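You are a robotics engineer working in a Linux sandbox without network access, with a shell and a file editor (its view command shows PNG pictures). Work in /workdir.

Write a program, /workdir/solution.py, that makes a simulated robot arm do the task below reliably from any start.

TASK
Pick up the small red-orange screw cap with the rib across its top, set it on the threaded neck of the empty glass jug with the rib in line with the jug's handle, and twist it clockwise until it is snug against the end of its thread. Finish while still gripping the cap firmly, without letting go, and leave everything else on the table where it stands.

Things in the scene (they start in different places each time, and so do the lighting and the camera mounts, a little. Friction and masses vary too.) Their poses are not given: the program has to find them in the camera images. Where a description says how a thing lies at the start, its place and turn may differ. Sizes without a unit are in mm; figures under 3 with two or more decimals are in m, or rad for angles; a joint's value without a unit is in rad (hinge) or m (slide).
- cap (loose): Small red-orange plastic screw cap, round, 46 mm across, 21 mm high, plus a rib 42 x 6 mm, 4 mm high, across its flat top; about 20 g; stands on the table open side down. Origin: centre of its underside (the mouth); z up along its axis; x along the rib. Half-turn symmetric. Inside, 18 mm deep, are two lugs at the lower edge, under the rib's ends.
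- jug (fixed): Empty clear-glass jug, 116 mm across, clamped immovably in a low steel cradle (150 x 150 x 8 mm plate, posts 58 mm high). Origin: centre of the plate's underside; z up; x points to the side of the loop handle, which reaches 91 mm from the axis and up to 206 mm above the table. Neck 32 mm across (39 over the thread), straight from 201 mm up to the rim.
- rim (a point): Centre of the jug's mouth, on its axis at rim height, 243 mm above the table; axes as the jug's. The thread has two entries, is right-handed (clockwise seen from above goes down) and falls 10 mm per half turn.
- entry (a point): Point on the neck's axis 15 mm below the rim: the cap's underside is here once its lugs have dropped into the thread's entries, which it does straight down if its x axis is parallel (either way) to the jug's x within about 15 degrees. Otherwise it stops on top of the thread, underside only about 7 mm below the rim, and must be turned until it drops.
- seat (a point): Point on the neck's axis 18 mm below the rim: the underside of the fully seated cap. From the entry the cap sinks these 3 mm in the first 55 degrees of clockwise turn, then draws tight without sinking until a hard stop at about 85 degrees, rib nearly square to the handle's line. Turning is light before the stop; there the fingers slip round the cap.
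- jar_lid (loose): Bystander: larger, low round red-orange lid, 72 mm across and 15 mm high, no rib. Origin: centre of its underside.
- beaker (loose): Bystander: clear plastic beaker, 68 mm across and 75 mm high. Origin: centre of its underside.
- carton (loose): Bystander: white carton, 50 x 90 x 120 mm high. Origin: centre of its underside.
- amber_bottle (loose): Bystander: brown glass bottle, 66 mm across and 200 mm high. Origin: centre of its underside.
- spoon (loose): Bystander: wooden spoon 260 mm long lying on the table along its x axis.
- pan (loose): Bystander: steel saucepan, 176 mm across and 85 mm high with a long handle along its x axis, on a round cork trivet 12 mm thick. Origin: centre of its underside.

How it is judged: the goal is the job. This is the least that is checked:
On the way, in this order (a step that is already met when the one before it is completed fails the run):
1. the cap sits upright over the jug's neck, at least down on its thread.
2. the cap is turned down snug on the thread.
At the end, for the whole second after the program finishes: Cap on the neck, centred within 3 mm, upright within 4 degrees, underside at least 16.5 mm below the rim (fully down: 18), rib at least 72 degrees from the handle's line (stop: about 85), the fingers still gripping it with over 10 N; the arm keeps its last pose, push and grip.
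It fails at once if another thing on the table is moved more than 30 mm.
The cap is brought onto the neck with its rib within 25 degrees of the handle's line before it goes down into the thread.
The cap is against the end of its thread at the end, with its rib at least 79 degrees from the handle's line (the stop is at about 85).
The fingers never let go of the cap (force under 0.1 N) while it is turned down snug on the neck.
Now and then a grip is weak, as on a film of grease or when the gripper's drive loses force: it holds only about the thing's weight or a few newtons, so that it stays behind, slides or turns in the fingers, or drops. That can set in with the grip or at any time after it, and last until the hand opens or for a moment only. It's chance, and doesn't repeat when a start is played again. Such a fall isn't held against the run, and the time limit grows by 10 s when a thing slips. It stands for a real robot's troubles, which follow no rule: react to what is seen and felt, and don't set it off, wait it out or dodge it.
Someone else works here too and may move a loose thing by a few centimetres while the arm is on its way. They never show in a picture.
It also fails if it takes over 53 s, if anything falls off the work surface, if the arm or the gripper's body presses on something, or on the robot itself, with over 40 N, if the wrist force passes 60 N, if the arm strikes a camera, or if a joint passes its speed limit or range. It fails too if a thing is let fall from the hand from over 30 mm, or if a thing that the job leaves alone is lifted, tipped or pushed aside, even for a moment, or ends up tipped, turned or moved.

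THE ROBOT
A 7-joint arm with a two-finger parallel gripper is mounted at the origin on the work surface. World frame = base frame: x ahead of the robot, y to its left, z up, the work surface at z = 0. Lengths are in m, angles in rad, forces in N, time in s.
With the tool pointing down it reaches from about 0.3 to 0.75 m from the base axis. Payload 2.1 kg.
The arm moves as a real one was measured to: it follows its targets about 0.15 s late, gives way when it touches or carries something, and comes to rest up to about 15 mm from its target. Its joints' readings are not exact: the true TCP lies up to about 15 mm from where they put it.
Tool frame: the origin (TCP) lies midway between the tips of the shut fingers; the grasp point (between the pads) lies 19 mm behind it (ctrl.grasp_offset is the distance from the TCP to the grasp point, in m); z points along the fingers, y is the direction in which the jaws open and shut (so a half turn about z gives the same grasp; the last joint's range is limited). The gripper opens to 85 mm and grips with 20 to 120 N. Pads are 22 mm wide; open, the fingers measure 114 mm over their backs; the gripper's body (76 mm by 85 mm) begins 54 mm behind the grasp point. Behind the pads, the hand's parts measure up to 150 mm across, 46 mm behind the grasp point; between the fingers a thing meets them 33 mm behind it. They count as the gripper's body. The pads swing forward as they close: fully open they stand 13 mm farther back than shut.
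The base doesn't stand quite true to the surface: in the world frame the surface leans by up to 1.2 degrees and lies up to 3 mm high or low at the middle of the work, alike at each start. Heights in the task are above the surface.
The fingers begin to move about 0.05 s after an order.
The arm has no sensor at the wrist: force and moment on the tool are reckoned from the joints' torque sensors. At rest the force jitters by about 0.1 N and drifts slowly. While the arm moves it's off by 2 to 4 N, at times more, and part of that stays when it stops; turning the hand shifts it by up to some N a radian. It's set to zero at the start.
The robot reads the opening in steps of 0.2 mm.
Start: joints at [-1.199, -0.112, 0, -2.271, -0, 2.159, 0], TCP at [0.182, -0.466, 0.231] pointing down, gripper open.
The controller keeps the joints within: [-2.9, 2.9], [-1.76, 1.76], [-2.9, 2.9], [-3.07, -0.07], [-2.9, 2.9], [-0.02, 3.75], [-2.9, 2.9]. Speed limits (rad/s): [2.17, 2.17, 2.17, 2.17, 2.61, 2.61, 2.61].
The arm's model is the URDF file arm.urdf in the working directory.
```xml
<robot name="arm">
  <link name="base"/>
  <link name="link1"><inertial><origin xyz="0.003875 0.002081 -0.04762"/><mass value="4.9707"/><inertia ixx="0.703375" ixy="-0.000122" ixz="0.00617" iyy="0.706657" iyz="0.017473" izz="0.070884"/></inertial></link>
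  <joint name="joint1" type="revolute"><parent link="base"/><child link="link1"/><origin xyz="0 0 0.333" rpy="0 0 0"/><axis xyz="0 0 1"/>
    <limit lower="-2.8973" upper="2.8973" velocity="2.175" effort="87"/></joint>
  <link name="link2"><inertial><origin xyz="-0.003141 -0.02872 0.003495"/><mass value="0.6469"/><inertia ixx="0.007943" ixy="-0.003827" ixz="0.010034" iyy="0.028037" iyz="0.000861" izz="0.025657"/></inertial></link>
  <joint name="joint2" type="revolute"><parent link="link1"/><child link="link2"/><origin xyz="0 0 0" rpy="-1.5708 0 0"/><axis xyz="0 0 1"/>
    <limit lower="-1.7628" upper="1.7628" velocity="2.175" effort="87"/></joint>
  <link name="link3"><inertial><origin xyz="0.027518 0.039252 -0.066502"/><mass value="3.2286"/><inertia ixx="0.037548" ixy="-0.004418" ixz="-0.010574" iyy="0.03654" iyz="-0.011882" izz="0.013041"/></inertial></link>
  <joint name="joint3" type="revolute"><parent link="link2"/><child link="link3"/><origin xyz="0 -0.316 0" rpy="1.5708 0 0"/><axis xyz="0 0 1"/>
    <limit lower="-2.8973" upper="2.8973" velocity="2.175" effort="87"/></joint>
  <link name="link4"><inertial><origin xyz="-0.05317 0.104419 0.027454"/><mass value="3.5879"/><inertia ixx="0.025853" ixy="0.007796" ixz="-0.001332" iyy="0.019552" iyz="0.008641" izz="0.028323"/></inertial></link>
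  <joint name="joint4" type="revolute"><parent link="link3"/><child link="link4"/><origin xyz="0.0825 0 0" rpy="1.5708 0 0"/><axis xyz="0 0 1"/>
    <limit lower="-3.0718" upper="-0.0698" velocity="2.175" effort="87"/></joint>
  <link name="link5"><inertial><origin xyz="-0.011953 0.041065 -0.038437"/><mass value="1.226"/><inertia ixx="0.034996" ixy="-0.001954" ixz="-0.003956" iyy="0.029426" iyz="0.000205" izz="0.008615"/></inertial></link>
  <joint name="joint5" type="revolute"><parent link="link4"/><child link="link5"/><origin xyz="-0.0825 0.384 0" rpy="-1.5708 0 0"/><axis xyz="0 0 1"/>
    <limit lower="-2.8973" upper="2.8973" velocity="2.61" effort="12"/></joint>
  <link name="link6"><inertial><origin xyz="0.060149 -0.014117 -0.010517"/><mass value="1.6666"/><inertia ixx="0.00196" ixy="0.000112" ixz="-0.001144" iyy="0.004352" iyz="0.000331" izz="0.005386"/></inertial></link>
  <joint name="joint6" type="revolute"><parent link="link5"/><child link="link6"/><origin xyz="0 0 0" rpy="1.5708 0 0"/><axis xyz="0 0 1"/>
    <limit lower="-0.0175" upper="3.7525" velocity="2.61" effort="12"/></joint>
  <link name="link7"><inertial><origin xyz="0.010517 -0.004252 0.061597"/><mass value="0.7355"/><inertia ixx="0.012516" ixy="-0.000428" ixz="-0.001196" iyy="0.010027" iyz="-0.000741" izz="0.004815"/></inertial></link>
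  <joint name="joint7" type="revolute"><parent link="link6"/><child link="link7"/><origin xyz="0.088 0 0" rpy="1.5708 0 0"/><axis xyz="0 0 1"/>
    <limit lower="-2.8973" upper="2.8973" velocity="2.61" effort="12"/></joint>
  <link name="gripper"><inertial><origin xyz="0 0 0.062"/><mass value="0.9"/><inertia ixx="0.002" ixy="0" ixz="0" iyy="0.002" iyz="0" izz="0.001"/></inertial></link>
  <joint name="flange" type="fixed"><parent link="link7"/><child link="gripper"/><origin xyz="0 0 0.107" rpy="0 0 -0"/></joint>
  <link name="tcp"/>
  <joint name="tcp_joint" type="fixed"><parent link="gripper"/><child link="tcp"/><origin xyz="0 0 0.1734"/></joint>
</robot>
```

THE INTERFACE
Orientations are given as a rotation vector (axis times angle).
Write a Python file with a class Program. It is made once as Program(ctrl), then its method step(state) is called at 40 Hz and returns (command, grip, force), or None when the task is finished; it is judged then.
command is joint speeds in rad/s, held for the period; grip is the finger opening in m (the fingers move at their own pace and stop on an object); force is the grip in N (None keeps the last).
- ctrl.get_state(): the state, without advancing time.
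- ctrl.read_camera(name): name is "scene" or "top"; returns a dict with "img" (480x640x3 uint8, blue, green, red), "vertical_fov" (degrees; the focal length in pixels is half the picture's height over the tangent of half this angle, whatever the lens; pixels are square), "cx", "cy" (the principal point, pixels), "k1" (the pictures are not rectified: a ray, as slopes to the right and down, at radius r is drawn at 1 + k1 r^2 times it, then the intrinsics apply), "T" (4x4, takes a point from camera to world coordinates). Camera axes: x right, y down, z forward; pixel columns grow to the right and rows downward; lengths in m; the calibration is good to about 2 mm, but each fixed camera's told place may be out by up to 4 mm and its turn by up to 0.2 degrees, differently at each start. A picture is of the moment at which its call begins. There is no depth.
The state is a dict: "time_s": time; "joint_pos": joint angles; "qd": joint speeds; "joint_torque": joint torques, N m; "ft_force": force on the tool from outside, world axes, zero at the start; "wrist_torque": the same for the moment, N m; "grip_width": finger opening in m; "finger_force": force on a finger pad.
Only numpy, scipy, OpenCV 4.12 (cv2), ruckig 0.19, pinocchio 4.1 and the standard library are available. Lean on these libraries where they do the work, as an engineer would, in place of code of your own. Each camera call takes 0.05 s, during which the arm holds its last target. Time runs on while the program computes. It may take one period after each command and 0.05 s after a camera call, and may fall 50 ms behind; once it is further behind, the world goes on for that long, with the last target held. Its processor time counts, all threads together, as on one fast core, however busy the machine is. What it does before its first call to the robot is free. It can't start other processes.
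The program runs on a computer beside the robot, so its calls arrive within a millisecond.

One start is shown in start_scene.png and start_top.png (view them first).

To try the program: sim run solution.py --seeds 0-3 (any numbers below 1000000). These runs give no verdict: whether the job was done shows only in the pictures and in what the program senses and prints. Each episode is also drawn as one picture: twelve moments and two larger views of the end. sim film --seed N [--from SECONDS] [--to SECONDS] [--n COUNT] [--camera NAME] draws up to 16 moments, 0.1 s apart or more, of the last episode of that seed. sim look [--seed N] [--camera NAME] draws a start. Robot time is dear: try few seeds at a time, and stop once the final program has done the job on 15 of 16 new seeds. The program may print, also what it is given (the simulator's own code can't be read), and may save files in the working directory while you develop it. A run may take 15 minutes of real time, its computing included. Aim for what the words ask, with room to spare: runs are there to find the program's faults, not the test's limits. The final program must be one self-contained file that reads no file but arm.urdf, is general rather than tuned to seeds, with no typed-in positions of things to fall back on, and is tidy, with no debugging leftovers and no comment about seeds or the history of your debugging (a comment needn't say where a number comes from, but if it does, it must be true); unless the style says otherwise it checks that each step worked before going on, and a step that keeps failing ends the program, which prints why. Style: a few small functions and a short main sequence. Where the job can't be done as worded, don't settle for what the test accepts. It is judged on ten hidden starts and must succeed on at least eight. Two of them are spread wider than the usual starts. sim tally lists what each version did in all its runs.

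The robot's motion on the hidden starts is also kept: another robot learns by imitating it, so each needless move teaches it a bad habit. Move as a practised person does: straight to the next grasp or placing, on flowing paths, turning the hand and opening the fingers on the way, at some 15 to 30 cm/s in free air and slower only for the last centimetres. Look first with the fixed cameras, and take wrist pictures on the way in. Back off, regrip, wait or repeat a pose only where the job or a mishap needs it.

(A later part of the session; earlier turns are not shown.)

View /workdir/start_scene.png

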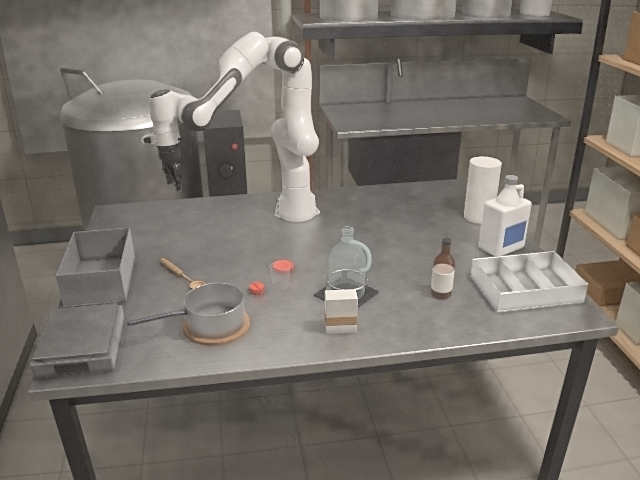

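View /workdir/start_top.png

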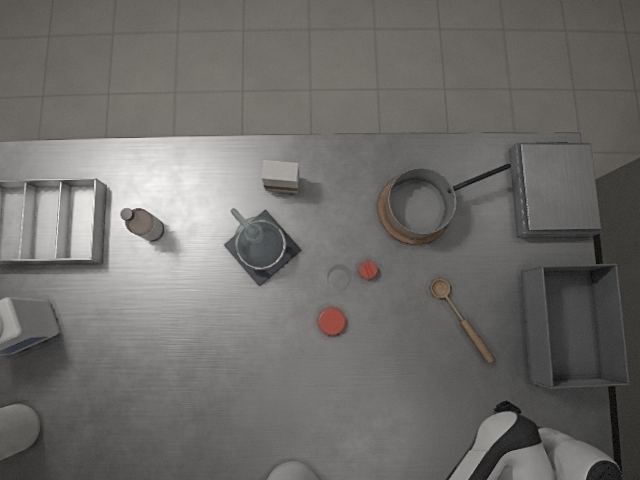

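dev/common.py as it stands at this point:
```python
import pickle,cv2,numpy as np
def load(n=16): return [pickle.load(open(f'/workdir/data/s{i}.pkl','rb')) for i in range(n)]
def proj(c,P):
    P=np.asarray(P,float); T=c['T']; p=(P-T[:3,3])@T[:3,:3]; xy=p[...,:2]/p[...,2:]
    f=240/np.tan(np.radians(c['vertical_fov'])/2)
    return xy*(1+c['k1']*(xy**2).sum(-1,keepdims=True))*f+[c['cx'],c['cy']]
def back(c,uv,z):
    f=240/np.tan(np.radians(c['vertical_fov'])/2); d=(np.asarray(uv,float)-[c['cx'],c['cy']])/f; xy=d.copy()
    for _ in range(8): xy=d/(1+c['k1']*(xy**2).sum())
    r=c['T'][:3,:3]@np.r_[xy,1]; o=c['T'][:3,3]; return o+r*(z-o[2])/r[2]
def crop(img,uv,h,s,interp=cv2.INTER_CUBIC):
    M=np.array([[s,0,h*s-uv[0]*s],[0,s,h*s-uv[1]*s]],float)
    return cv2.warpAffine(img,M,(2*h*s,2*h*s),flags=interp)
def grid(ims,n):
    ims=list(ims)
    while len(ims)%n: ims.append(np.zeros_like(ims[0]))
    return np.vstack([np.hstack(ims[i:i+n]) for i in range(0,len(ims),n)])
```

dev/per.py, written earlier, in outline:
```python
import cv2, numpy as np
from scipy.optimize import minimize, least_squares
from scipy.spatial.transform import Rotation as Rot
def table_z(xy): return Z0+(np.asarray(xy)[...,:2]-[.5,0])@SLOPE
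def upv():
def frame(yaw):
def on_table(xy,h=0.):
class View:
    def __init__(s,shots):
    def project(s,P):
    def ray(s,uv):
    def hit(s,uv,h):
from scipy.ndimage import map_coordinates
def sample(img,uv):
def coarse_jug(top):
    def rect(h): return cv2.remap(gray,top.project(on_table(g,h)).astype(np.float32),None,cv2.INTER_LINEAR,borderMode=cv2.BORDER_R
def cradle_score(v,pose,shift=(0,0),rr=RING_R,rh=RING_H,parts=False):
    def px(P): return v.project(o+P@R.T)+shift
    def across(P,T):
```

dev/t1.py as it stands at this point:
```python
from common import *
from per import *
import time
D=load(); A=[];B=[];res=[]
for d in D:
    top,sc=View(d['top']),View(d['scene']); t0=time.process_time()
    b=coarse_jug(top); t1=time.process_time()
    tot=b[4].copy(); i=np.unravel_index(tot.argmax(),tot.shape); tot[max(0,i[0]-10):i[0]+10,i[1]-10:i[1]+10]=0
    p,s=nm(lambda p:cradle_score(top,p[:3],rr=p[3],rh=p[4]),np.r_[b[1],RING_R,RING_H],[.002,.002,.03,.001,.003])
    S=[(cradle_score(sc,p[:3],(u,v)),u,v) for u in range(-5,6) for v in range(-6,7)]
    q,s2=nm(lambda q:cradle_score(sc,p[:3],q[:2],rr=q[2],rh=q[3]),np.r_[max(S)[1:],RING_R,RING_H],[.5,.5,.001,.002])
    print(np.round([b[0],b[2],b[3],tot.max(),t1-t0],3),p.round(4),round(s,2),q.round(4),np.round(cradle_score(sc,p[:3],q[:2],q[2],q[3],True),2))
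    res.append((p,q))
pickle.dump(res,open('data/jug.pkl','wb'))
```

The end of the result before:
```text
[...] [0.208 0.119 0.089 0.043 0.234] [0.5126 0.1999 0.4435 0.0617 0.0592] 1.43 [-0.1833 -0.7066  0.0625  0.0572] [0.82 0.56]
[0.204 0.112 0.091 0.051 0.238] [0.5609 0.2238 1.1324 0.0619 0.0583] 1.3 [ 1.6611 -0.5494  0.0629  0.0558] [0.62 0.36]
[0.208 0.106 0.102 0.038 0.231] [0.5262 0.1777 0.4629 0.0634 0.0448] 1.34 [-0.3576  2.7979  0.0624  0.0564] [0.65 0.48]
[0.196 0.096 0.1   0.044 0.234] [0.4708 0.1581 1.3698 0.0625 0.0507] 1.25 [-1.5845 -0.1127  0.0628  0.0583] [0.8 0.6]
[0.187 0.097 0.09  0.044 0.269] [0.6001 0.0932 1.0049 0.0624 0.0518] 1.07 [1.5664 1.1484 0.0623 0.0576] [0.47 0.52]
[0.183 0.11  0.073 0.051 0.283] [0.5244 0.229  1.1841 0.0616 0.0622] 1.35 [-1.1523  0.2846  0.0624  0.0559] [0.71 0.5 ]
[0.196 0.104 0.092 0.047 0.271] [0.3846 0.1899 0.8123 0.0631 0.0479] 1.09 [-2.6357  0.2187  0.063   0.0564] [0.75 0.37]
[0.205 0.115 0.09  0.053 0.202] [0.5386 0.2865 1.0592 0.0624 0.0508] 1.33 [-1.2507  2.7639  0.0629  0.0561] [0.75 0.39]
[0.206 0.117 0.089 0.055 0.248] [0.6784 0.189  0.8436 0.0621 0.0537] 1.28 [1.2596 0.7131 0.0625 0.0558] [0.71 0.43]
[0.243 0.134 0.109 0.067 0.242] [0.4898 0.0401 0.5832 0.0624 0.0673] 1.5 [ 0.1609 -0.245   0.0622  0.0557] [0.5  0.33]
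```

```bash
cd /workdir; sed -i 's/RING_R,RING_H=.*/RING_R,RING_H=.0625,.057/' dev/per.py; cat > dev/t2.py <<'E'
from common import *
from per import *
import per,sys
if len(sys.argv)>1: per.SLOPE[:]=list(map(float,sys.argv[1:3])); per.Z0=float(sys.argv[3])
D=load(); res=pickle.load(open('data/jug.pkl','rb')); A=[];B=[];PT=[]
def tri(vs,uvs):
    M=0;b=0
    for v,uv in zip(vs,uvs):
        r=v.ray(uv); N=np.eye(3)-np.outer(r,r); M=M+N; b=b+N@v.o
    return np.linalg.solve(M,b)
def reds(v):
    im=v.img; r=(im[...,2]-np.maximum(im[...,0],im[...,1]))/(im[...,2]+5); m=((r>.25)&(im[...,1]-im[...,0]<.15*im[...,2])).astype(np.uint8)
    n,l,st,c=cv2.connectedComponentsWithStats(m); return [(st[i,4],c[i]) for i in range(1,n) if st[i,4]>40]
for d,(p,q) in zip(D,res):
    top,sc=View(d['top']),View(d['scene'])
    p,s=nm(lambda p:cradle_score(top,p),p[:3],[.002,.002,.03]); q,_=nm(lambda q:cradle_score(sc,p,q),q[:2],[.5,.5])
    o=on_table(p[:2],.03); J=tri([top,sc],[top.project(o),sc.project(o)+q])-[0,0,.03]
    L=max([x for x in reds(top) if x[0]<800],key=lambda x:x[0])[1]; Ls=min(reds(sc),key=lambda x:np.linalg.norm(x[1]-sc.project(top.hit(L,.0075))))[1]
    Lw=tri([top,sc],[L,Ls])-[0,0,.0075]; PT.append((J,Lw)); print(J.round(4),Lw.round(4),q.round(2))
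    g=np.stack(np.meshgrid(np.arange(-.04,.04,.00025),np.arange(-.04,.04,.00025)),-1); rim=on_table(p[:2],.243)
    a=sample(top.gray,top.project(rim+g[...,1:]*[-1,0,0]+g[...,:1]*[0,-1,0])); A.append(a-cv2.GaussianBlur(a,(0,0),25))
    r=rim-sc.o; r/=np.linalg.norm(r); ex=np.cross(r,[0,0,1]); ex/=np.linalg.norm(ex); ey=np.cross(r,ex)
    a=sample(sc.gray,sc.project(rim+g[...,1:]*ey*1.5+g[...,:1]*ex*1.5)+q); B.append(a-cv2.GaussianBlur(a,(0,0),25))
PT=np.array(PT); P=PT.reshape(-1,3); print(np.linalg.lstsq(np.c_[P[:,:2]-[.5,0],np.ones(len(P))],P[:,2])[0]); dd=PT[:,0]-PT[:,1]; print(np.linalg.lstsq(dd[:,:2],dd[:,2])[0])
def show(a,k):
    a=cv2.cvtColor(np.clip(128+k*a,0,255).astype(np.uint8),cv2.COLOR_GRAY2BGR); cv2.drawMarker(a,(160,160),(0,0,255),0,12); return a
cv2.imwrite('dev/a.png',grid([show(a,500) for a in A]+[show(np.mean(A,0),900)],6)); cv2.imwrite('dev/b.png',grid([show(a,600) for a in B]+[show(np.mean(B,0),1200)],6))
E
python3 dev/t2.py
```

View /workdir/dev/a.png

View /workdir/dev/b.png

```text
[0.6567 0.0389 0.0028] [ 0.4471 -0.0779  0.0056] [ 0.67 -0.85]
[ 0.627   0.2678 -0.0081] [ 0.5765 -0.1476 -0.0068] [-0.36  2.35]
[0.4497 0.0411 0.0058] [ 0.5898 -0.1817  0.0065] [ 0.51 -1.48]
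[ 0.5608  0.215  -0.0046] [ 0.4189 -0.2991 -0.0025] [0.41 1.2 ]
[ 5.720e-01  2.101e-01 -1.000e-04] [ 0.4326 -0.1253  0.0053] [-1.2   0.13]
[0.6048 0.2695 0.0042] [ 0.5806 -0.2142  0.008 ] [ 0.34 -1.18]
[0.5125 0.1993 0.0029] [ 0.4109 -0.3107  0.0051] [-0.26 -0.74]
[0.5614 0.2265 0.0006] [ 0.4381 -0.3165  0.0049] [ 1.56 -0.35]
[ 0.5263  0.1777 -0.0113] [ 0.538  -0.1638 -0.0075] [0.02 2.97]
[0.4703 0.1549 0.0018] [ 0.5966 -0.1819  0.0017] [-1.4  -0.37]
[ 0.6006  0.096  -0.0038] [ 0.614  -0.1495 -0.0019] [1.7  1.04]
[ 0.5243  0.2276 -0.0013] [ 0.4393 -0.3197  0.0065] [-1.42  0.49]
[ 3.843e-01  1.845e-01 -2.000e-04] [ 0.4072 -0.0704  0.0009] [-2.35  0.28]
[ 0.5386  0.2854 -0.0106] [ 0.5722 -0.1954 -0.0075] [-0.93  2.9 ]
[ 0.679   0.1911 -0.0036] [ 0.4186 -0.0865 -0.0022] [1.38 0.94]
[4.899e-01 4.050e-02 1.000e-04] [ 0.5845 -0.1774 -0.0006] [ 0.07 -0.03]
[-1.32400870e-02 -7.61056896e-03 -2.02757054e-05]
[-0.00642313 -0.00638544]
```

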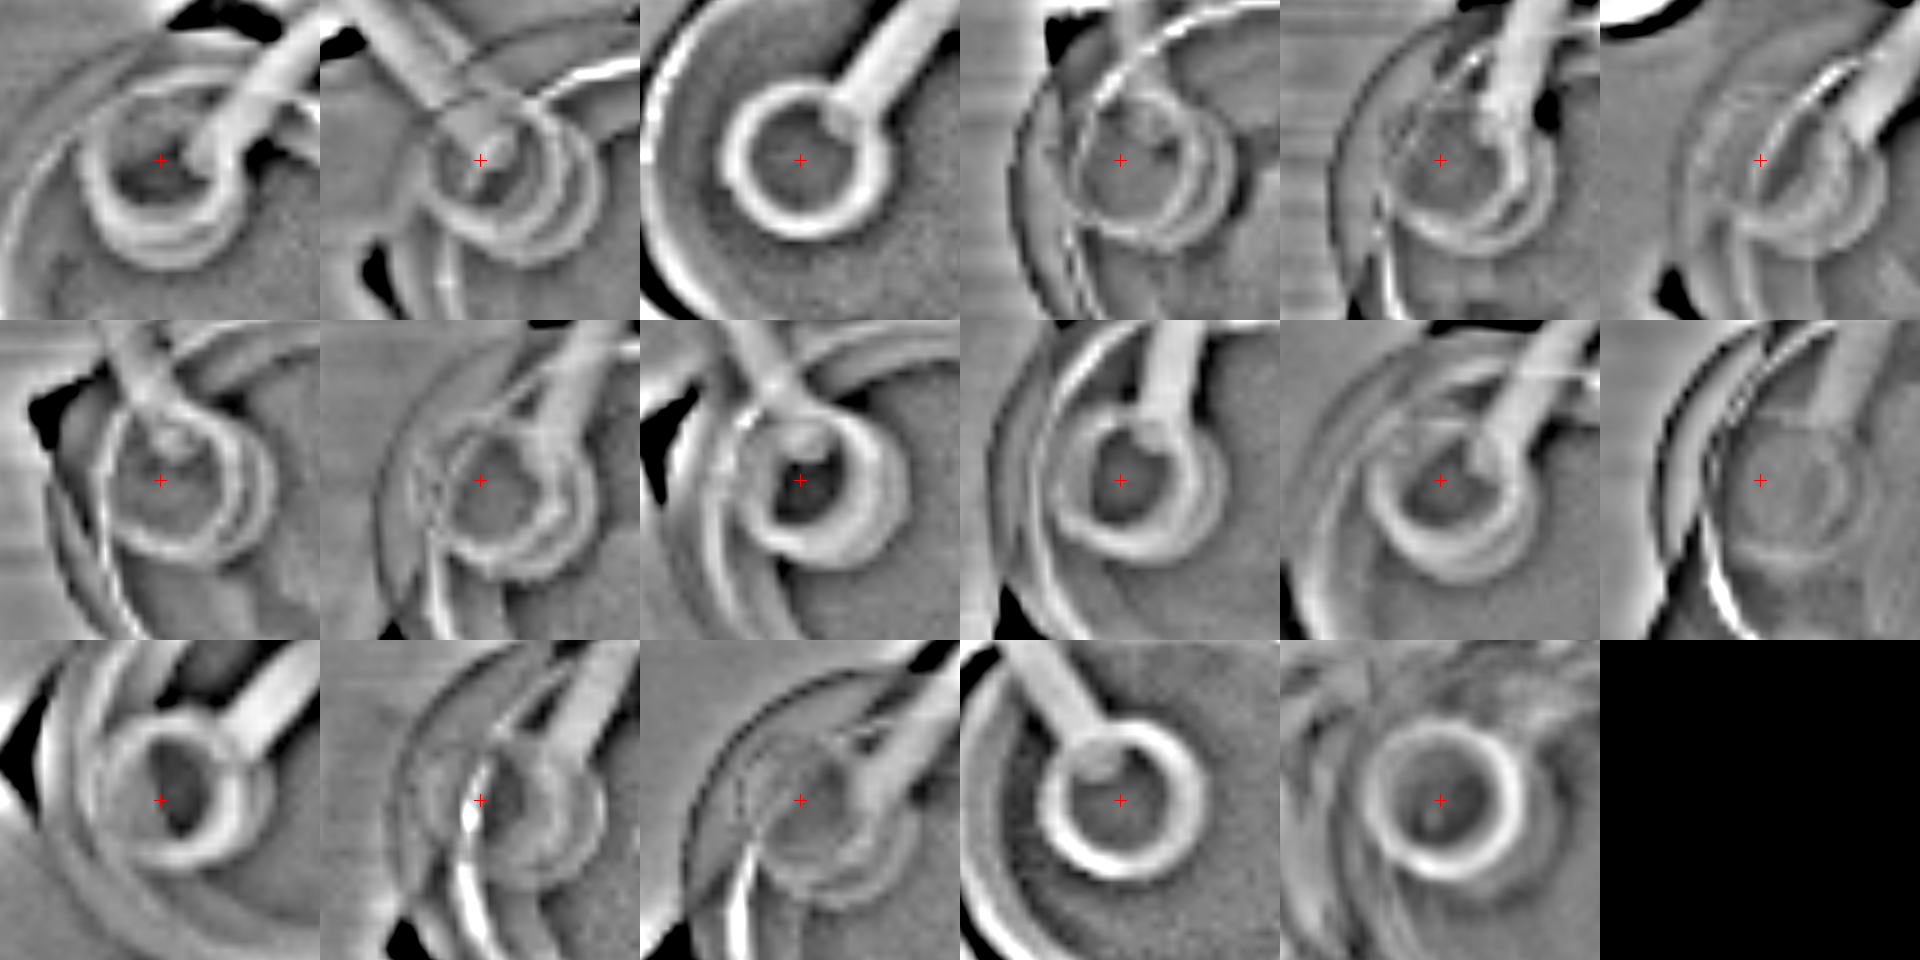

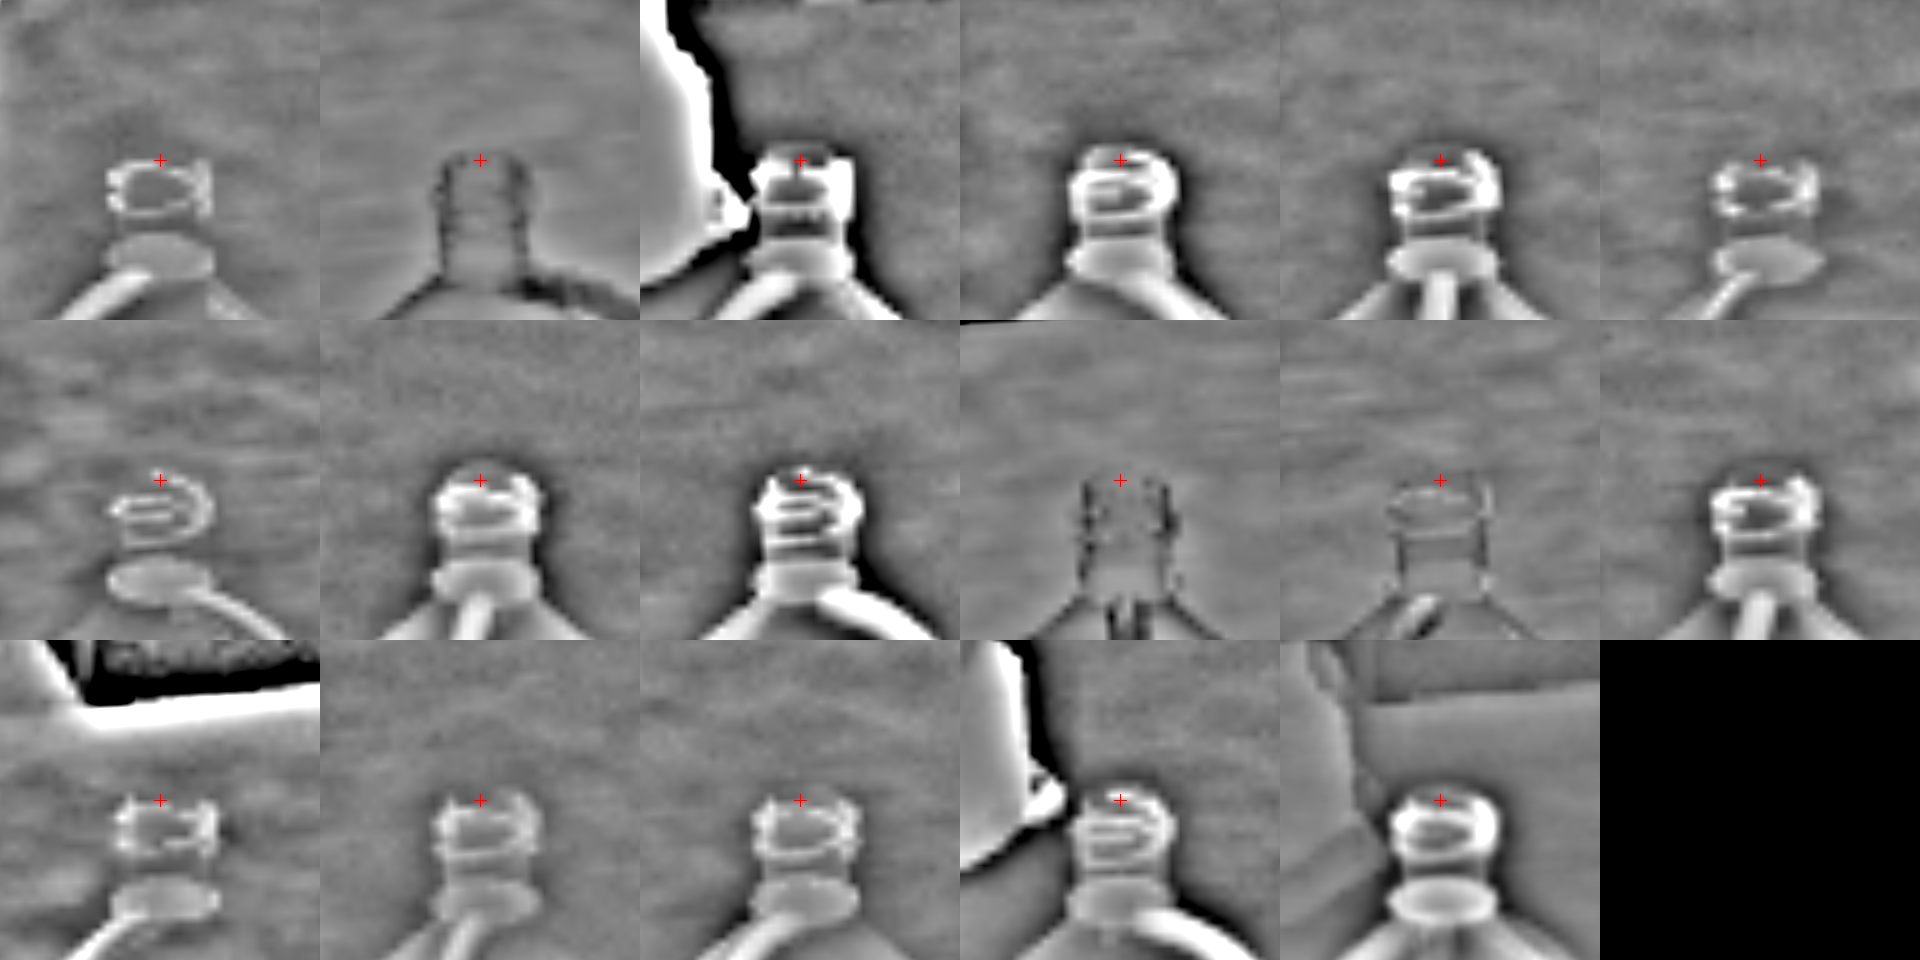

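```bash
cd /workdir; cat >> dev/per.py <<'E'
def redness(img):
    b,g,r=img[...,0],img[...,1],img[...,2]
    return r-g-1.5*np.maximum(g-b,0)
def find_cap(top):
    red=redness(top.img); m=(red>.22*top.img[...,2]+3).astype(np.uint8)
    n,l,st,c=cv2.connectedComponentsWithStats(m); out=[]
    for i in range(1,n):
        if st[i,4]<100: continue
        mm=cv2.dilate((l==i).astype(np.uint8),np.ones((5,5)))>0; lv=np.median(red[l==i]); ys,xs=np.nonzero(mm&(red>.5*lv))
        P=top.hit(np.array([xs.mean(),ys.mean()]),.012); dia=2*np.sqrt(len(xs)/np.pi)*((P-top.o)@top.R[:,2])/top.f
        out.append((abs(dia-.048),P,dia))
    return sorted(out,key=lambda x:x[0])
def rib(top,P):
    o=on_table(P[:2],.023); lg=np.log(top.img.sum(-1)); a=np.linspace(-.014,.014,15); b=np.arange(-.009,.0091,.001); ang=np.radians(np.arange(0,180,2)); S=[]
    for t in ang:
        R=frame(t); v=sample(lg,top.project(o+a[:,None,None]*R[:,0]+b[None,:,None]*R[:,1])).mean(0)
        S.append(np.sum(np.diff(v)**2))
    S=np.array(S); i=S.argmax(); return ang[i],S[i]/np.roll(S,-i)[15:-15].max()
def handle(top,p):
    S=[]
    for k in range(4):
        R=frame(p[2]+k*np.pi/2); r=np.linspace(.028,.08,14); z=np.interp(r,[.02,.045,.07,.084],[.2,.197,.178,.14])
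        P=on_table(p[:2])+r[:,None]*R[:,0]+z[:,None]*R[:,2]
        f=lambda im,d:sample(im,top.project(P+d*R[:,1]))
        gr=(top.img[...,1]-top.img[...,2])/top.img[...,1]
        S.append([np.median(f(im,0)-.5*(f(im,.012)+f(im,-.012))) for im in (top.gray,gr)])
    return np.array(S)
E
cat > dev/t3.py <<'E'
from common import *
from per import *
D=load(); res=pickle.load(open('data/jug.pkl','rb')); C=[]
for d,(p,q) in zip(D,res):
    top=View(d['top']); o=find_cap(top); P=o[0][1]; a,r=rib(top,P); a1=[rib(View([s]),P)[0] for s in d['top']]
    print([round(x[2],3) for x in o],P.round(3),np.degrees(a).round(),np.degrees(a1).round(),round(r,1),handle(top,p).T.round(2).tolist(), np.degrees(p[2]).round())
    uv=top.project(on_table(P,.023)); im=crop(d['top'][0]['img'],uv,16,6)
    for s in (-1,1):
        e=[tuple(((top.project(on_table(P,.023)+s*k*frame(a)[:,0])-uv)*6+96).astype(int)) for k in (.02,.035)]; cv2.line(im,*e,(0,255,0))
    C.append(im)
cv2.imwrite('dev/c.png',grid(C,8))
E
python3 dev/t3.py
cat > dev/exp1.py <<'E'
import sys; sys.path.insert(0,'/workdir/dev')
from per import *
import pinocchio as pin, pickle, time
DT=.025
M=pin.buildModelFromUrdf('arm.urdf'); Dt=M.createData(); F=M.getFrameId('tcp')
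def fk(q):
    pin.framesForwardKinematics(M,Dt,q); return Dt.oMf[F].translation.copy(),Dt.oMf[F].rotation.copy()
def down(yaw): return frame(yaw)@np.diag([1.,-1,-1])
def ik(q,p,R):
    q=q.copy()
    for _ in range(3):
        a,B=fk(q); J=pin.computeFrameJacobian(M,Dt,q,F,pin.LOCAL_WORLD_ALIGNED); e=np.r_[p-a,pin.log3(R@B.T)]
        k=[0,1,3,4,5,6]; q[k]+=np.linalg.solve(J[:,k],e)
    return q
class Program:
    def __init__(s,c): s.c=c; s.g=s.main(); s.log=[]; s.pics=[]; s.w=.085; s.f=40; s.tag=''
    def step(s,st):
        s.st=st
        try: qd=next(s.g)
        except StopIteration:
            pickle.dump((s.log,s.pics,s.info),open('/workdir/data/e_%d.pkl'%time.time_ns(),'wb')); return None
        s.log.append(dict(st,qt=s.q.copy(),tag=s.tag)); return qd,s.w,s.f
    def to(s,p,yaw):
        q=ik(s.q,p,down(yaw)); qd=(q-s.q)/DT; s.q=q; s.p=p; s.yaw=yaw; return qd
    def move(s,p,yaw,T,stop=None):
        p0,y0=s.p,s.yaw; n=int(T/DT)
        for i in range(1,n+1):
            u=i/n; u=u**3*(10-15*u+6*u*u) if stop is None else u
            yield s.to(p0+u*(p-p0),y0+u*(yaw-y0))
            if stop and stop(): return
    def wait(s,T):
        for _ in range(int(T/DT)): yield np.zeros(7)
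    def snap(s,n):
        s.pics.append((n,s.c.get_state(),s.c.read_camera('scene'),s.c.read_camera('top')))
    def fix(s,p,n=2):
        for _ in range(n):
            yield from s.wait(.4); yield from s.move(s.p+p-fk(s.st['joint_pos'])[0],s.yaw,.3)
        yield from s.wait(.4)
    def main(s):
        s.q=s.st['joint_pos'].copy(); s.snap('start')
        top=View([s.c.read_camera('top') for _ in range(3)])
        j,_=nm(lambda p:cradle_score(top,p),coarse_jug(top)[1],[.002,.002,.03]); H=handle(top,j); k=H[:,0].argmax(); hy=j[2]+k*np.pi/2
        P=find_cap(top)[0][1]; ry,_=rib(top,P); s.info=dict(j=j,hy=hy,P=P,ry=ry); print(s.info)
        s.p,R=fk(s.q); s.yaw=np.arctan2(R[1,0],R[0,0])
        for i in range(1,13): yield s.to(s.p,s.yaw) if i>20 else np.zeros(7)
        turn=(hy-ry+np.pi/2)%np.pi-np.pi/2; y0=-turn+.3
        p,R=fk(s.q); q1=ik(s.q,p,down(s.yaw))
        dq=(q1-s.q)/10
        for i in range(10): s.q=s.q+dq; yield dq/DT
        s.tag='go'; yield from s.move(on_table(P,.15),y0,2.2); s.tag='rest'; yield from s.wait(.6); s.snap('above')
        s.tag='down'; yield from s.move(on_table(P,.03),y0,1.); yield from s.fix(on_table(P,.03)); s.snap('low')
        s.tag='touch'; f0=s.st['ft_force'][2]; yield from s.move(s.p-[0,0,.08],y0,3.,lambda:s.st['ft_force'][2]-f0>9); yield from s.wait(.5); s.snap('touch')
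        pt=fk(s.st['joint_pos'])[0]; print('touch',pt-on_table(P))
        s.tag='up'; yield from s.move(s.p+[0,0,.016],y0,.5); yield from s.fix(pt+[0,0,.014],1); s.snap('pre')
        s.tag='close'; s.w=0; yield from s.wait(1.2); s.snap('grip'); print(s.st['grip_width'],s.st['finger_force'])
        s.tag='lift'; yield from s.move(on_table(P,.31),y0,1.6); yield from s.wait(.4); s.snap('lift')
        s.tag='carry'; yield from s.move(on_table(j,.28),y0+turn,2); yield from s.fix(on_table(j,.28)); s.snap('over')
        s.tag='rim'; f0=s.st['ft_force'][2]; yield from s.move(s.p-[0,0,.08],s.yaw,4.,lambda:s.st['ft_force'][2]-f0>9); yield from s.wait(.5); s.snap('rim')
        print('rim',fk(s.st['joint_pos'])[0]-on_table(j,.243))
E
sim run dev/exp1.py --seeds 0-3; ls data pics
```

View /workdir/dev/c.png

```text
[np.float64(0.049), np.float64(0.072)] [ 0.417 -0.231  0.012] 162.0 [162. 162. 162.] 16.7 [[-0.0, -0.05000000074505806, -0.019999999552965164, 0.18000000715255737], [0.0, 0.0, 0.0, 0.009999999776482582]] 46.0
[np.float64(0.047), np.float64(0.071)] [ 0.482 -0.049  0.012] 128.0 [128. 128. 128.] 20.8 [[0.3100000023841858, 0.009999999776482582, 0.009999999776482582, 0.009999999776482582], [0.019999999552965164, 0.0, 0.0, 0.0]] 42.0
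[np.float64(0.05), np.float64(0.072)] [ 0.477 -0.336  0.012] 28.0 [28. 28. 28.] 13.1 [[0.0, -0.0, 0.0, 0.5699999928474426], [0.0, 0.0, -0.0, 0.0]] 53.0
[np.float64(0.051), np.float64(0.074)] [ 0.617 -0.109  0.012] 40.0 [40. 40. 40.] 14.0 [[-0.07000000029802322, -0.0, -0.07999999821186066, 0.03999999910593033], [0.019999999552965164, 0.0, 0.0, -0.0]] 7.0
[np.float64(0.051), np.float64(0.074)] [ 0.357 -0.328  0.012] 116.0 [116. 116. 114.] 12.1 [[0.029999999329447746, 0.019999999552965164, 0.019999999552965164, 0.3199999928474426], [0.0, 0.0, 0.0, 0.0]] 70.0
[np.float64(0.05), np.float64(0.074)] [ 0.477 -0.094  0.012] 64.0 [64. 64. 64.] 4.2 [[0.009999999776482582, 0.009999999776482582, -0.0, 0.38999998569488525], [0.0, 0.0, 0.0, 0.0]] 52.0
[np.float64(0.047), np.float64(0.071)] [0.5   0.012 0.012] 92.0 [92. 92. 92.] 13.3 [[-0.03999999910593033, 0.009999999776482582, -0.07999999821186066, 0.009999999776482582], [0.0, 0.0, -0.0, -0.0]] 25.0
[np.float64(0.048), np.float64(0.072)] [ 0.601 -0.13   0.012] 154.0 [154. 156. 154.] 8.5 [[0.019999999552965164, 0.10999999940395355, 0.0, 0.20999999344348907], [0.0, 0.0, 0.0, 0.009999999776482582]] 65.0
[np.float64(0.05), np.float64(0.073)] [ 0.512 -0.296  0.012] 100.0 [100. 102. 100.] 10.4 [[0.20999999344348907, 0.009999999776482582, 0.009999999776482582, -0.0], [0.009999999776482582, -0.0, 0.0, -0.0]] 27.0
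[np.float64(0.051), np.float64(0.073)] [ 0.476 -0.343  0.012] 128.0 [128. 128. 130.] 19.8 [[0.009999999776482582, -0.009999999776482582, 0.009999999776482582, 0.28999999165534973], [0.0, 0.0, 0.0, 0.019999999552965164]] 78.0
[np.float64(0.05), np.float64(0.073)] [ 0.347 -0.295  0.012] 94.0 [90. 94. 94.] 22.0 [[-0.0, -0.03999999910593033, -0.0, 0.27000001072883606], [0.0, 0.0, 0.0, 0.009999999776482582]] 58.0
[np.float64(0.046), np.float64(0.07)] [ 0.484 -0.055  0.012] 158.0 [156. 158. 158.] 8.1 [[0.009999999776482582, -0.019999999552965164, -0.0, 0.05999999865889549], [-0.0, 0.0, 0.0, 0.009999999776482582]] 68.0
[np.float64(0.048), np.float64(0.071)] [ 0.555 -0.122  0.012] 60.0 [60. 58. 60.] 3.6 [[-0.0, -0.009999999776482582, -0.009999999776482582, 0.6499999761581421], [0.0, -0.0, 0.0, -0.0]] 47.0
[np.float64(0.047), np.float64(0.07)] [0.498 0.007 0.012] 136.0 [136. 136. 136.] 20.7 [[-0.029999999329447746, 0.019999999552965164, -0.019999999552965164, 0.3799999952316284], [-0.0, 0.0, 0.0, -0.0]] 61.0
[np.float64(0.047), np.float64(0.071)] [ 0.482 -0.394  0.012] 106.0 [106. 106. 106.] 20.3 [[0.0, -0.009999999776482582, 0.009999999776482582, 0.3100000023841858], [0.0, 0.0, 0.0, 0.0]] 48.0
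[np.float64(0.05), np.float64(0.072)] [ 0.365 -0.225  0.012] 142.0 [142. 142. 140.] 12.4 [[0.3100000023841858, 0.019999999552965164, -0.0, -0.0], [0.019999999552965164, 0.0, 0.0, 0.0]] 33.0
seed 0: ran (21.79 s, 0.19 s of it while the program computed)
  peaks (forces smoothed over 0.04 s; joint_speed as a share of its limit): {'wrist_N': 13.19, 'joint_speed': 0.4}
  printed:
    /workdir/dev/per.py:91: RuntimeWarning: invalid value encountered in divide
      gr=(top.img[...,1]-top.img[...,2])/top.img[...,1]
    /workdir/dev/per.py:80: RuntimeWarning: divide by zero encountered in log
      o=on_table(P[:2],.023); lg=np.log(top.img.sum(-1)); a=np.linspace(-.014,.014,15); b=np.arange(-.009,.0091,.001); ang=np.radians(np.arange(0,180,2)); S=[]
    {'j': array([0.65709593, 0.03789529, 0.7837339 ]), 'hy': np.float64(5.496122876750839), 'P': array([ 0.41722246, -0.23121804,  0.012     ]), 'ry': np.float64(2.827433388230814)}
    touch [-0.0031485   0.00205152 -0.00620294]
    0.044352 40.70620137266815
    rim [-0.00380871 -0.0001276   0.00864124]
seed 1: ran (22.12 s, 0.15 s of it while the program computed)
  peaks (forces smoothed over 0.04 s; joint_speed as a share of its limit): {'wrist_N': 12.75, 'joint_speed': 0.71}
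  printed:
    /workdir/dev/per.py:91: RuntimeWarning: divide by zero encountered in divide
      gr=(top.img[...,1]-top.img[...,2])/top.img[...,1]
    /workdir/dev/per.py:91: RuntimeWarning: invalid value encountered in divide
      gr=(top.img[...,1]-top.img[...,2])/top.img[...,1]
    /workdir/dev/per.py:80: RuntimeWarning: divide by zero encountered in log
      o=on_table(P[:2],.023); lg=np.log(top.img.sum(-1)); a=np.linspace(-.014,.014,15); b=np.arange(-.009,.0091,.001); ang=np.radians(np.arange(0,180,2)); S=[]
    {'j': array([0.62605074, 0.2673324 , 0.72585803]), 'hy': np.float64(0.7258580330074093), 'P': array([ 0.48211479, -0.04922287,  0.012     ]), 'ry': np.float64(2.234021442552742)}
    touch [-0.00378408  0.00064274 -0.00817291]
    0.0 0.0
    rim [-0.00528937 -0.00216353  0.00334309]
seed 2: ran (21.9 s, 0.15 s of it while the program computed)
  peaks (forces smoothed over 0.04 s; joint_speed as a share of its limit): {'wrist_N': 10.55, 'joint_speed': 0.67}; upsets: ['cap was moved 19 mm at 2.4 s']
  printed:
    /workdir/dev/per.py:91: RuntimeWarning: divide by zero encountered in divide
      gr=(top.img[...,1]-top.img[...,2])/top.img[...,1]
    /workdir/dev/per.py:91: RuntimeWarning: invalid value encountered in divide
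      gr=(top.img[...,1]-top.img[...,2])/top.img[...,1]
    /workdir/dev/per.py:80: RuntimeWarning: divide by zero encountered in log
      o=on_table(P[:2],.023); lg=np.log(top.img.sum(-1)); a=np.linspace(-.014,.014,15); b=np.arange(-.009,.0091,.001); ang=np.radians(np.arange(0,180,2)); S=[]
    {'j': array([0.44966139, 0.0404648 , 0.92139142]), 'hy': np.float64(5.633780405152592), 'P': array([ 0.47724229, -0.33635043,  0.012     ]), 'ry': np.float64(0.4886921905584123)}
    touch [-0.00317336  0.0023751  -0.00535746]
    0.043197 40.50404800713295
    rim [0.00066488 0.0001165  0.00510847]
seed 3: ran (21.92 s, 0.12 s of it while the program computed)
  peaks (forces smoothed over 0.04 s; joint_speed as a share of its limit): {'wrist_N': 9.14, 'joint_speed': 0.45}; upsets: ['cap was moved 25 mm at 2.3 s']
  printed:
    /workdir/dev/per.py:91: RuntimeWarning: invalid value encountered in divide
      gr=(top.img[...,1]-top.img[...,2])/top.img[...,1]
    /workdir/dev/per.py:80: RuntimeWarning: divide by zero encountered in log
      o=on_table(P[:2],.023); lg=np.log(top.img.sum(-1)); a=np.linspace(-.014,.014,15); b=np.arange(-.009,.0091,.001); ang=np.radians(np.arange(0,180,2)); S=[]
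    {'j': array([0.56041454, 0.21376041, 0.13199662]), 'hy': np.float64(4.844385604121779), 'P': array([ 0.61760891, -0.10839022,  0.012     ]), 'ry': np.float64(0.6981317007977318)}
    touch [-0.00384705  0.00085711 -0.00712473]
    0.038577 37.64305169752333
    rim [0.00443114 0.00182102 0.00423442]
seed 0 drawn, picture: /workdir/pics/film_20_0.png
seed 1 drawn, picture: /workdir/pics/film_20_1.png
seed 2 drawn, picture: /workdir/pics/film_20_2.png
seed 3 drawn, picture: /workdir/pics/film_20_3.png
4 run
data:
e_1799215089775109401.pkl
e_1799215090460721596.pkl
e_1799215091035695591.pkl
e_1799215093191028485.pkl
jug.pkl
s0.pkl
s1.pkl
s10.pkl
s11.pkl
s12.pkl
s13.pkl
s14.pkl
s15.pkl
s2.pkl
s3.pkl
s4.pkl
s5.pkl
s6.pkl
s7.pkl
s8.pkl
s9.pkl

pics:
film_20_0.png
film_20_1.png
film_20_2.png
film_20_3.png
/workdir/dev/per.py:80: RuntimeWarning: divide by zero encountered in log
  o=on_table(P[:2],.023); lg=np.log(top.img.sum(-1)); a=np.linspace(-.014,.014,15); b=np.arange(-.009,.0091,.001); ang=np.radians(np.arange(0,180,2)); S=[]
/workdir/dev/per.py:91: RuntimeWarning: invalid value encountered in divide
  gr=(top.img[...,1]-top.img[...,2])/top.img[...,1]
/workdir/dev/per.py:91: RuntimeWarning: divide by zero encountered in divide
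  gr=(top.img[...,1]-top.img[...,2])/top.img[...,1]
```

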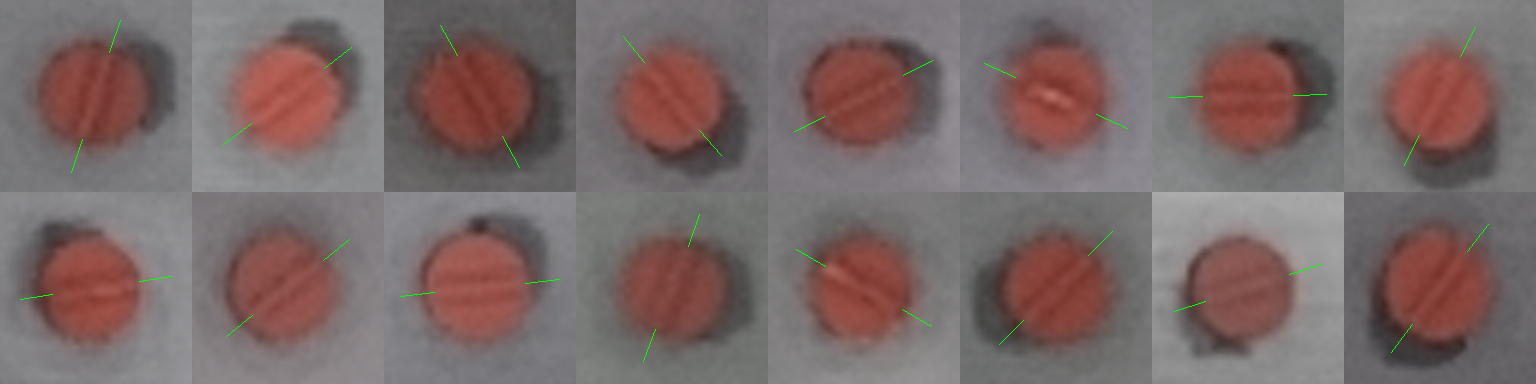

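```bash
cd /workdir; cat > dev/v1.py <<'E'
from common import *
import glob, matplotlib
E
python3 -c "import matplotlib" ; cat > dev/v1.py <<'E'
from common import *
import glob
from exp1 import fk
np.set_printoptions(suppress=True,linewidth=200)
A=[];B=[]
for f in sorted(glob.glob('data/e_*.pkl')):
    log,pics,info=pickle.load(open(f,'rb'))
    for n,st,s,t in pics:
        if n in('start','touch','pre'): continue
        p,R=fk(st['joint_pos'])
        for c,L,h,k in((s,A,32,5),(t,B,80,2)):
            uv=proj(c,p); im=crop(c['img'],uv,h,k); cv2.drawMarker(im,(160,160),(0,255,0),0,10); L.append(im)
cv2.imwrite('dev/a.png',grid(A,6));cv2.imwrite('dev/b.png',grid(B,6))
log,pics,info=pickle.load(open(sorted(glob.glob('data/e_*.pkl'))[0],'rb'))
for l in log[::4]:
    p,R=fk(l['joint_pos']); pt,_=fk(l['qt'])
    print('%5.2f %6s'%(l['time_s'],l['tag']),(p*1e3).round(1),((p-pt)*1e3).round(1),((l['joint_pos']-l['qt'])*1e3).round(1),l['ft_force'].round(1),l['wrist_torque'].round(2),round(l['grip_width']*1e3,1),round(l['finger_force']))
E
PYTHONPATH=dev python3 dev/v1.py
```

View /workdir/dev/a.png

View /workdir/dev/b.png

```text
Traceback (most recent call last):
  File "<string>", line 1, in <module>
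    import matplotlib
ModuleNotFoundError: No module named 'matplotlib'
Traceback (most recent call last):
  File "/workdir/dev/v1.py", line 1, in <module>
    from common import *
  File "/workdir/dev/common.py", line 1, in <module>
    import pickle,cv2,numpy as np
ModuleNotFoundError: No module named 'cv2'
```

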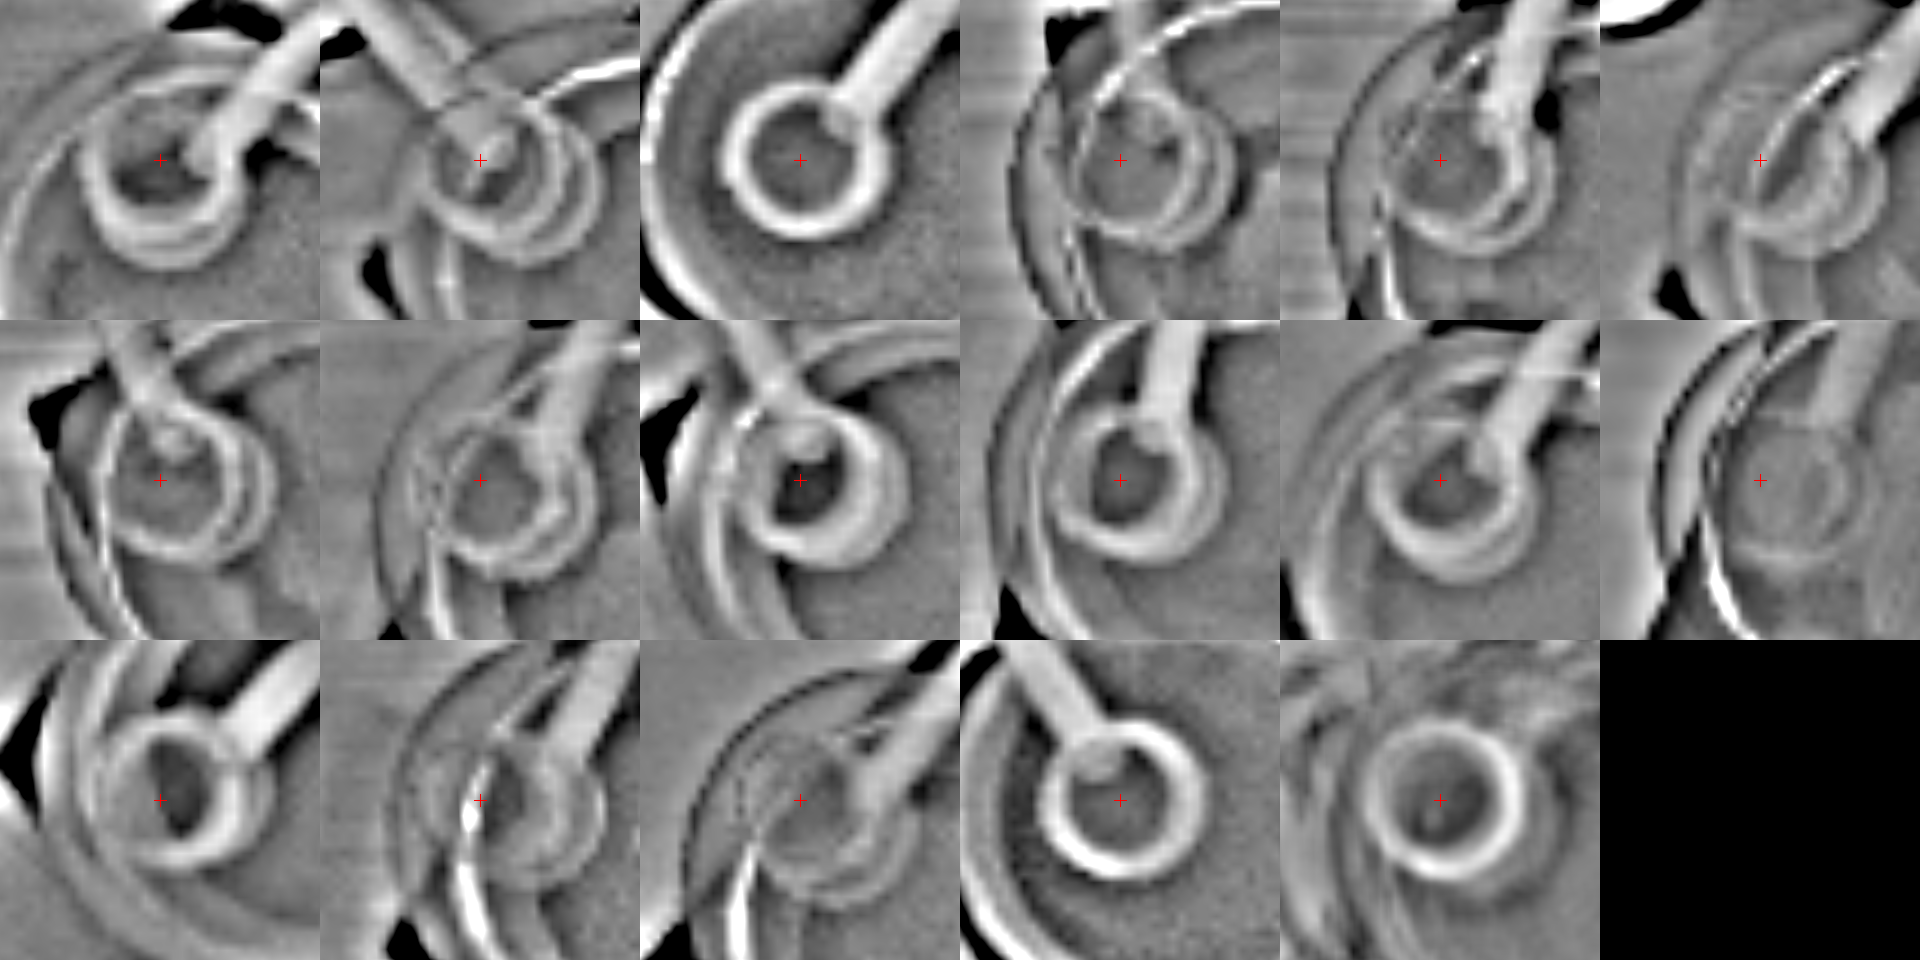

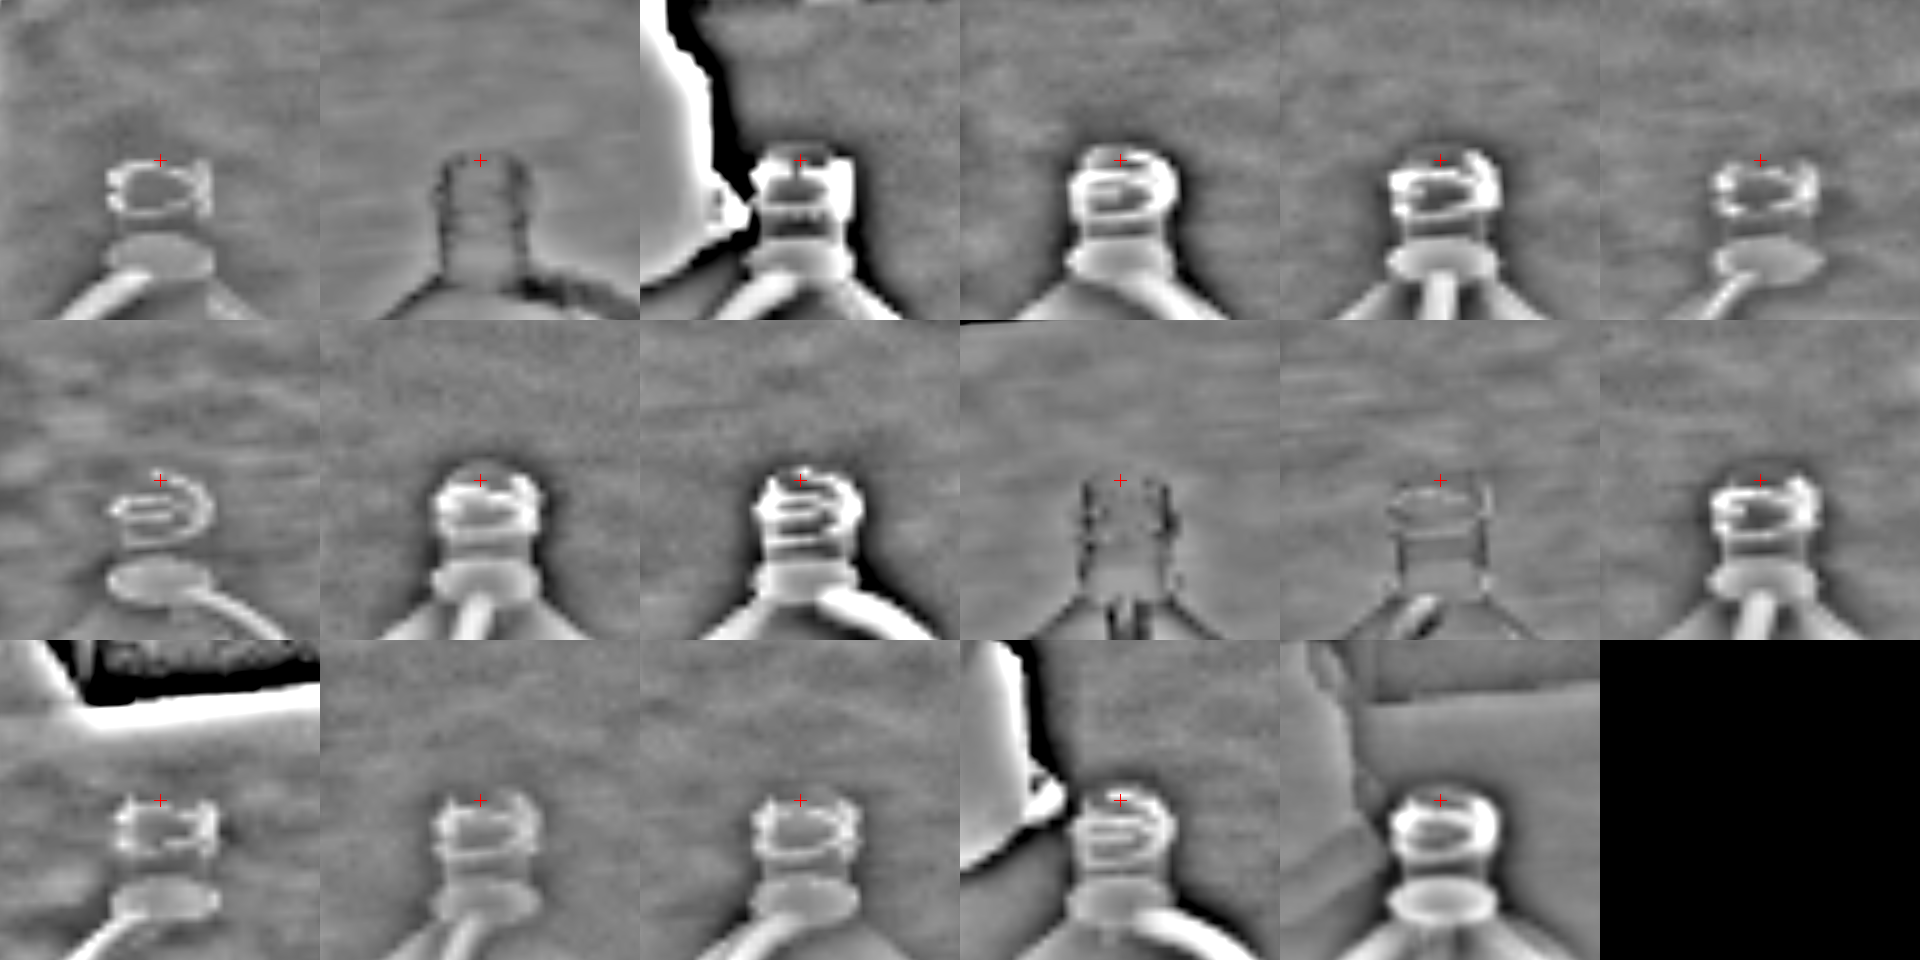

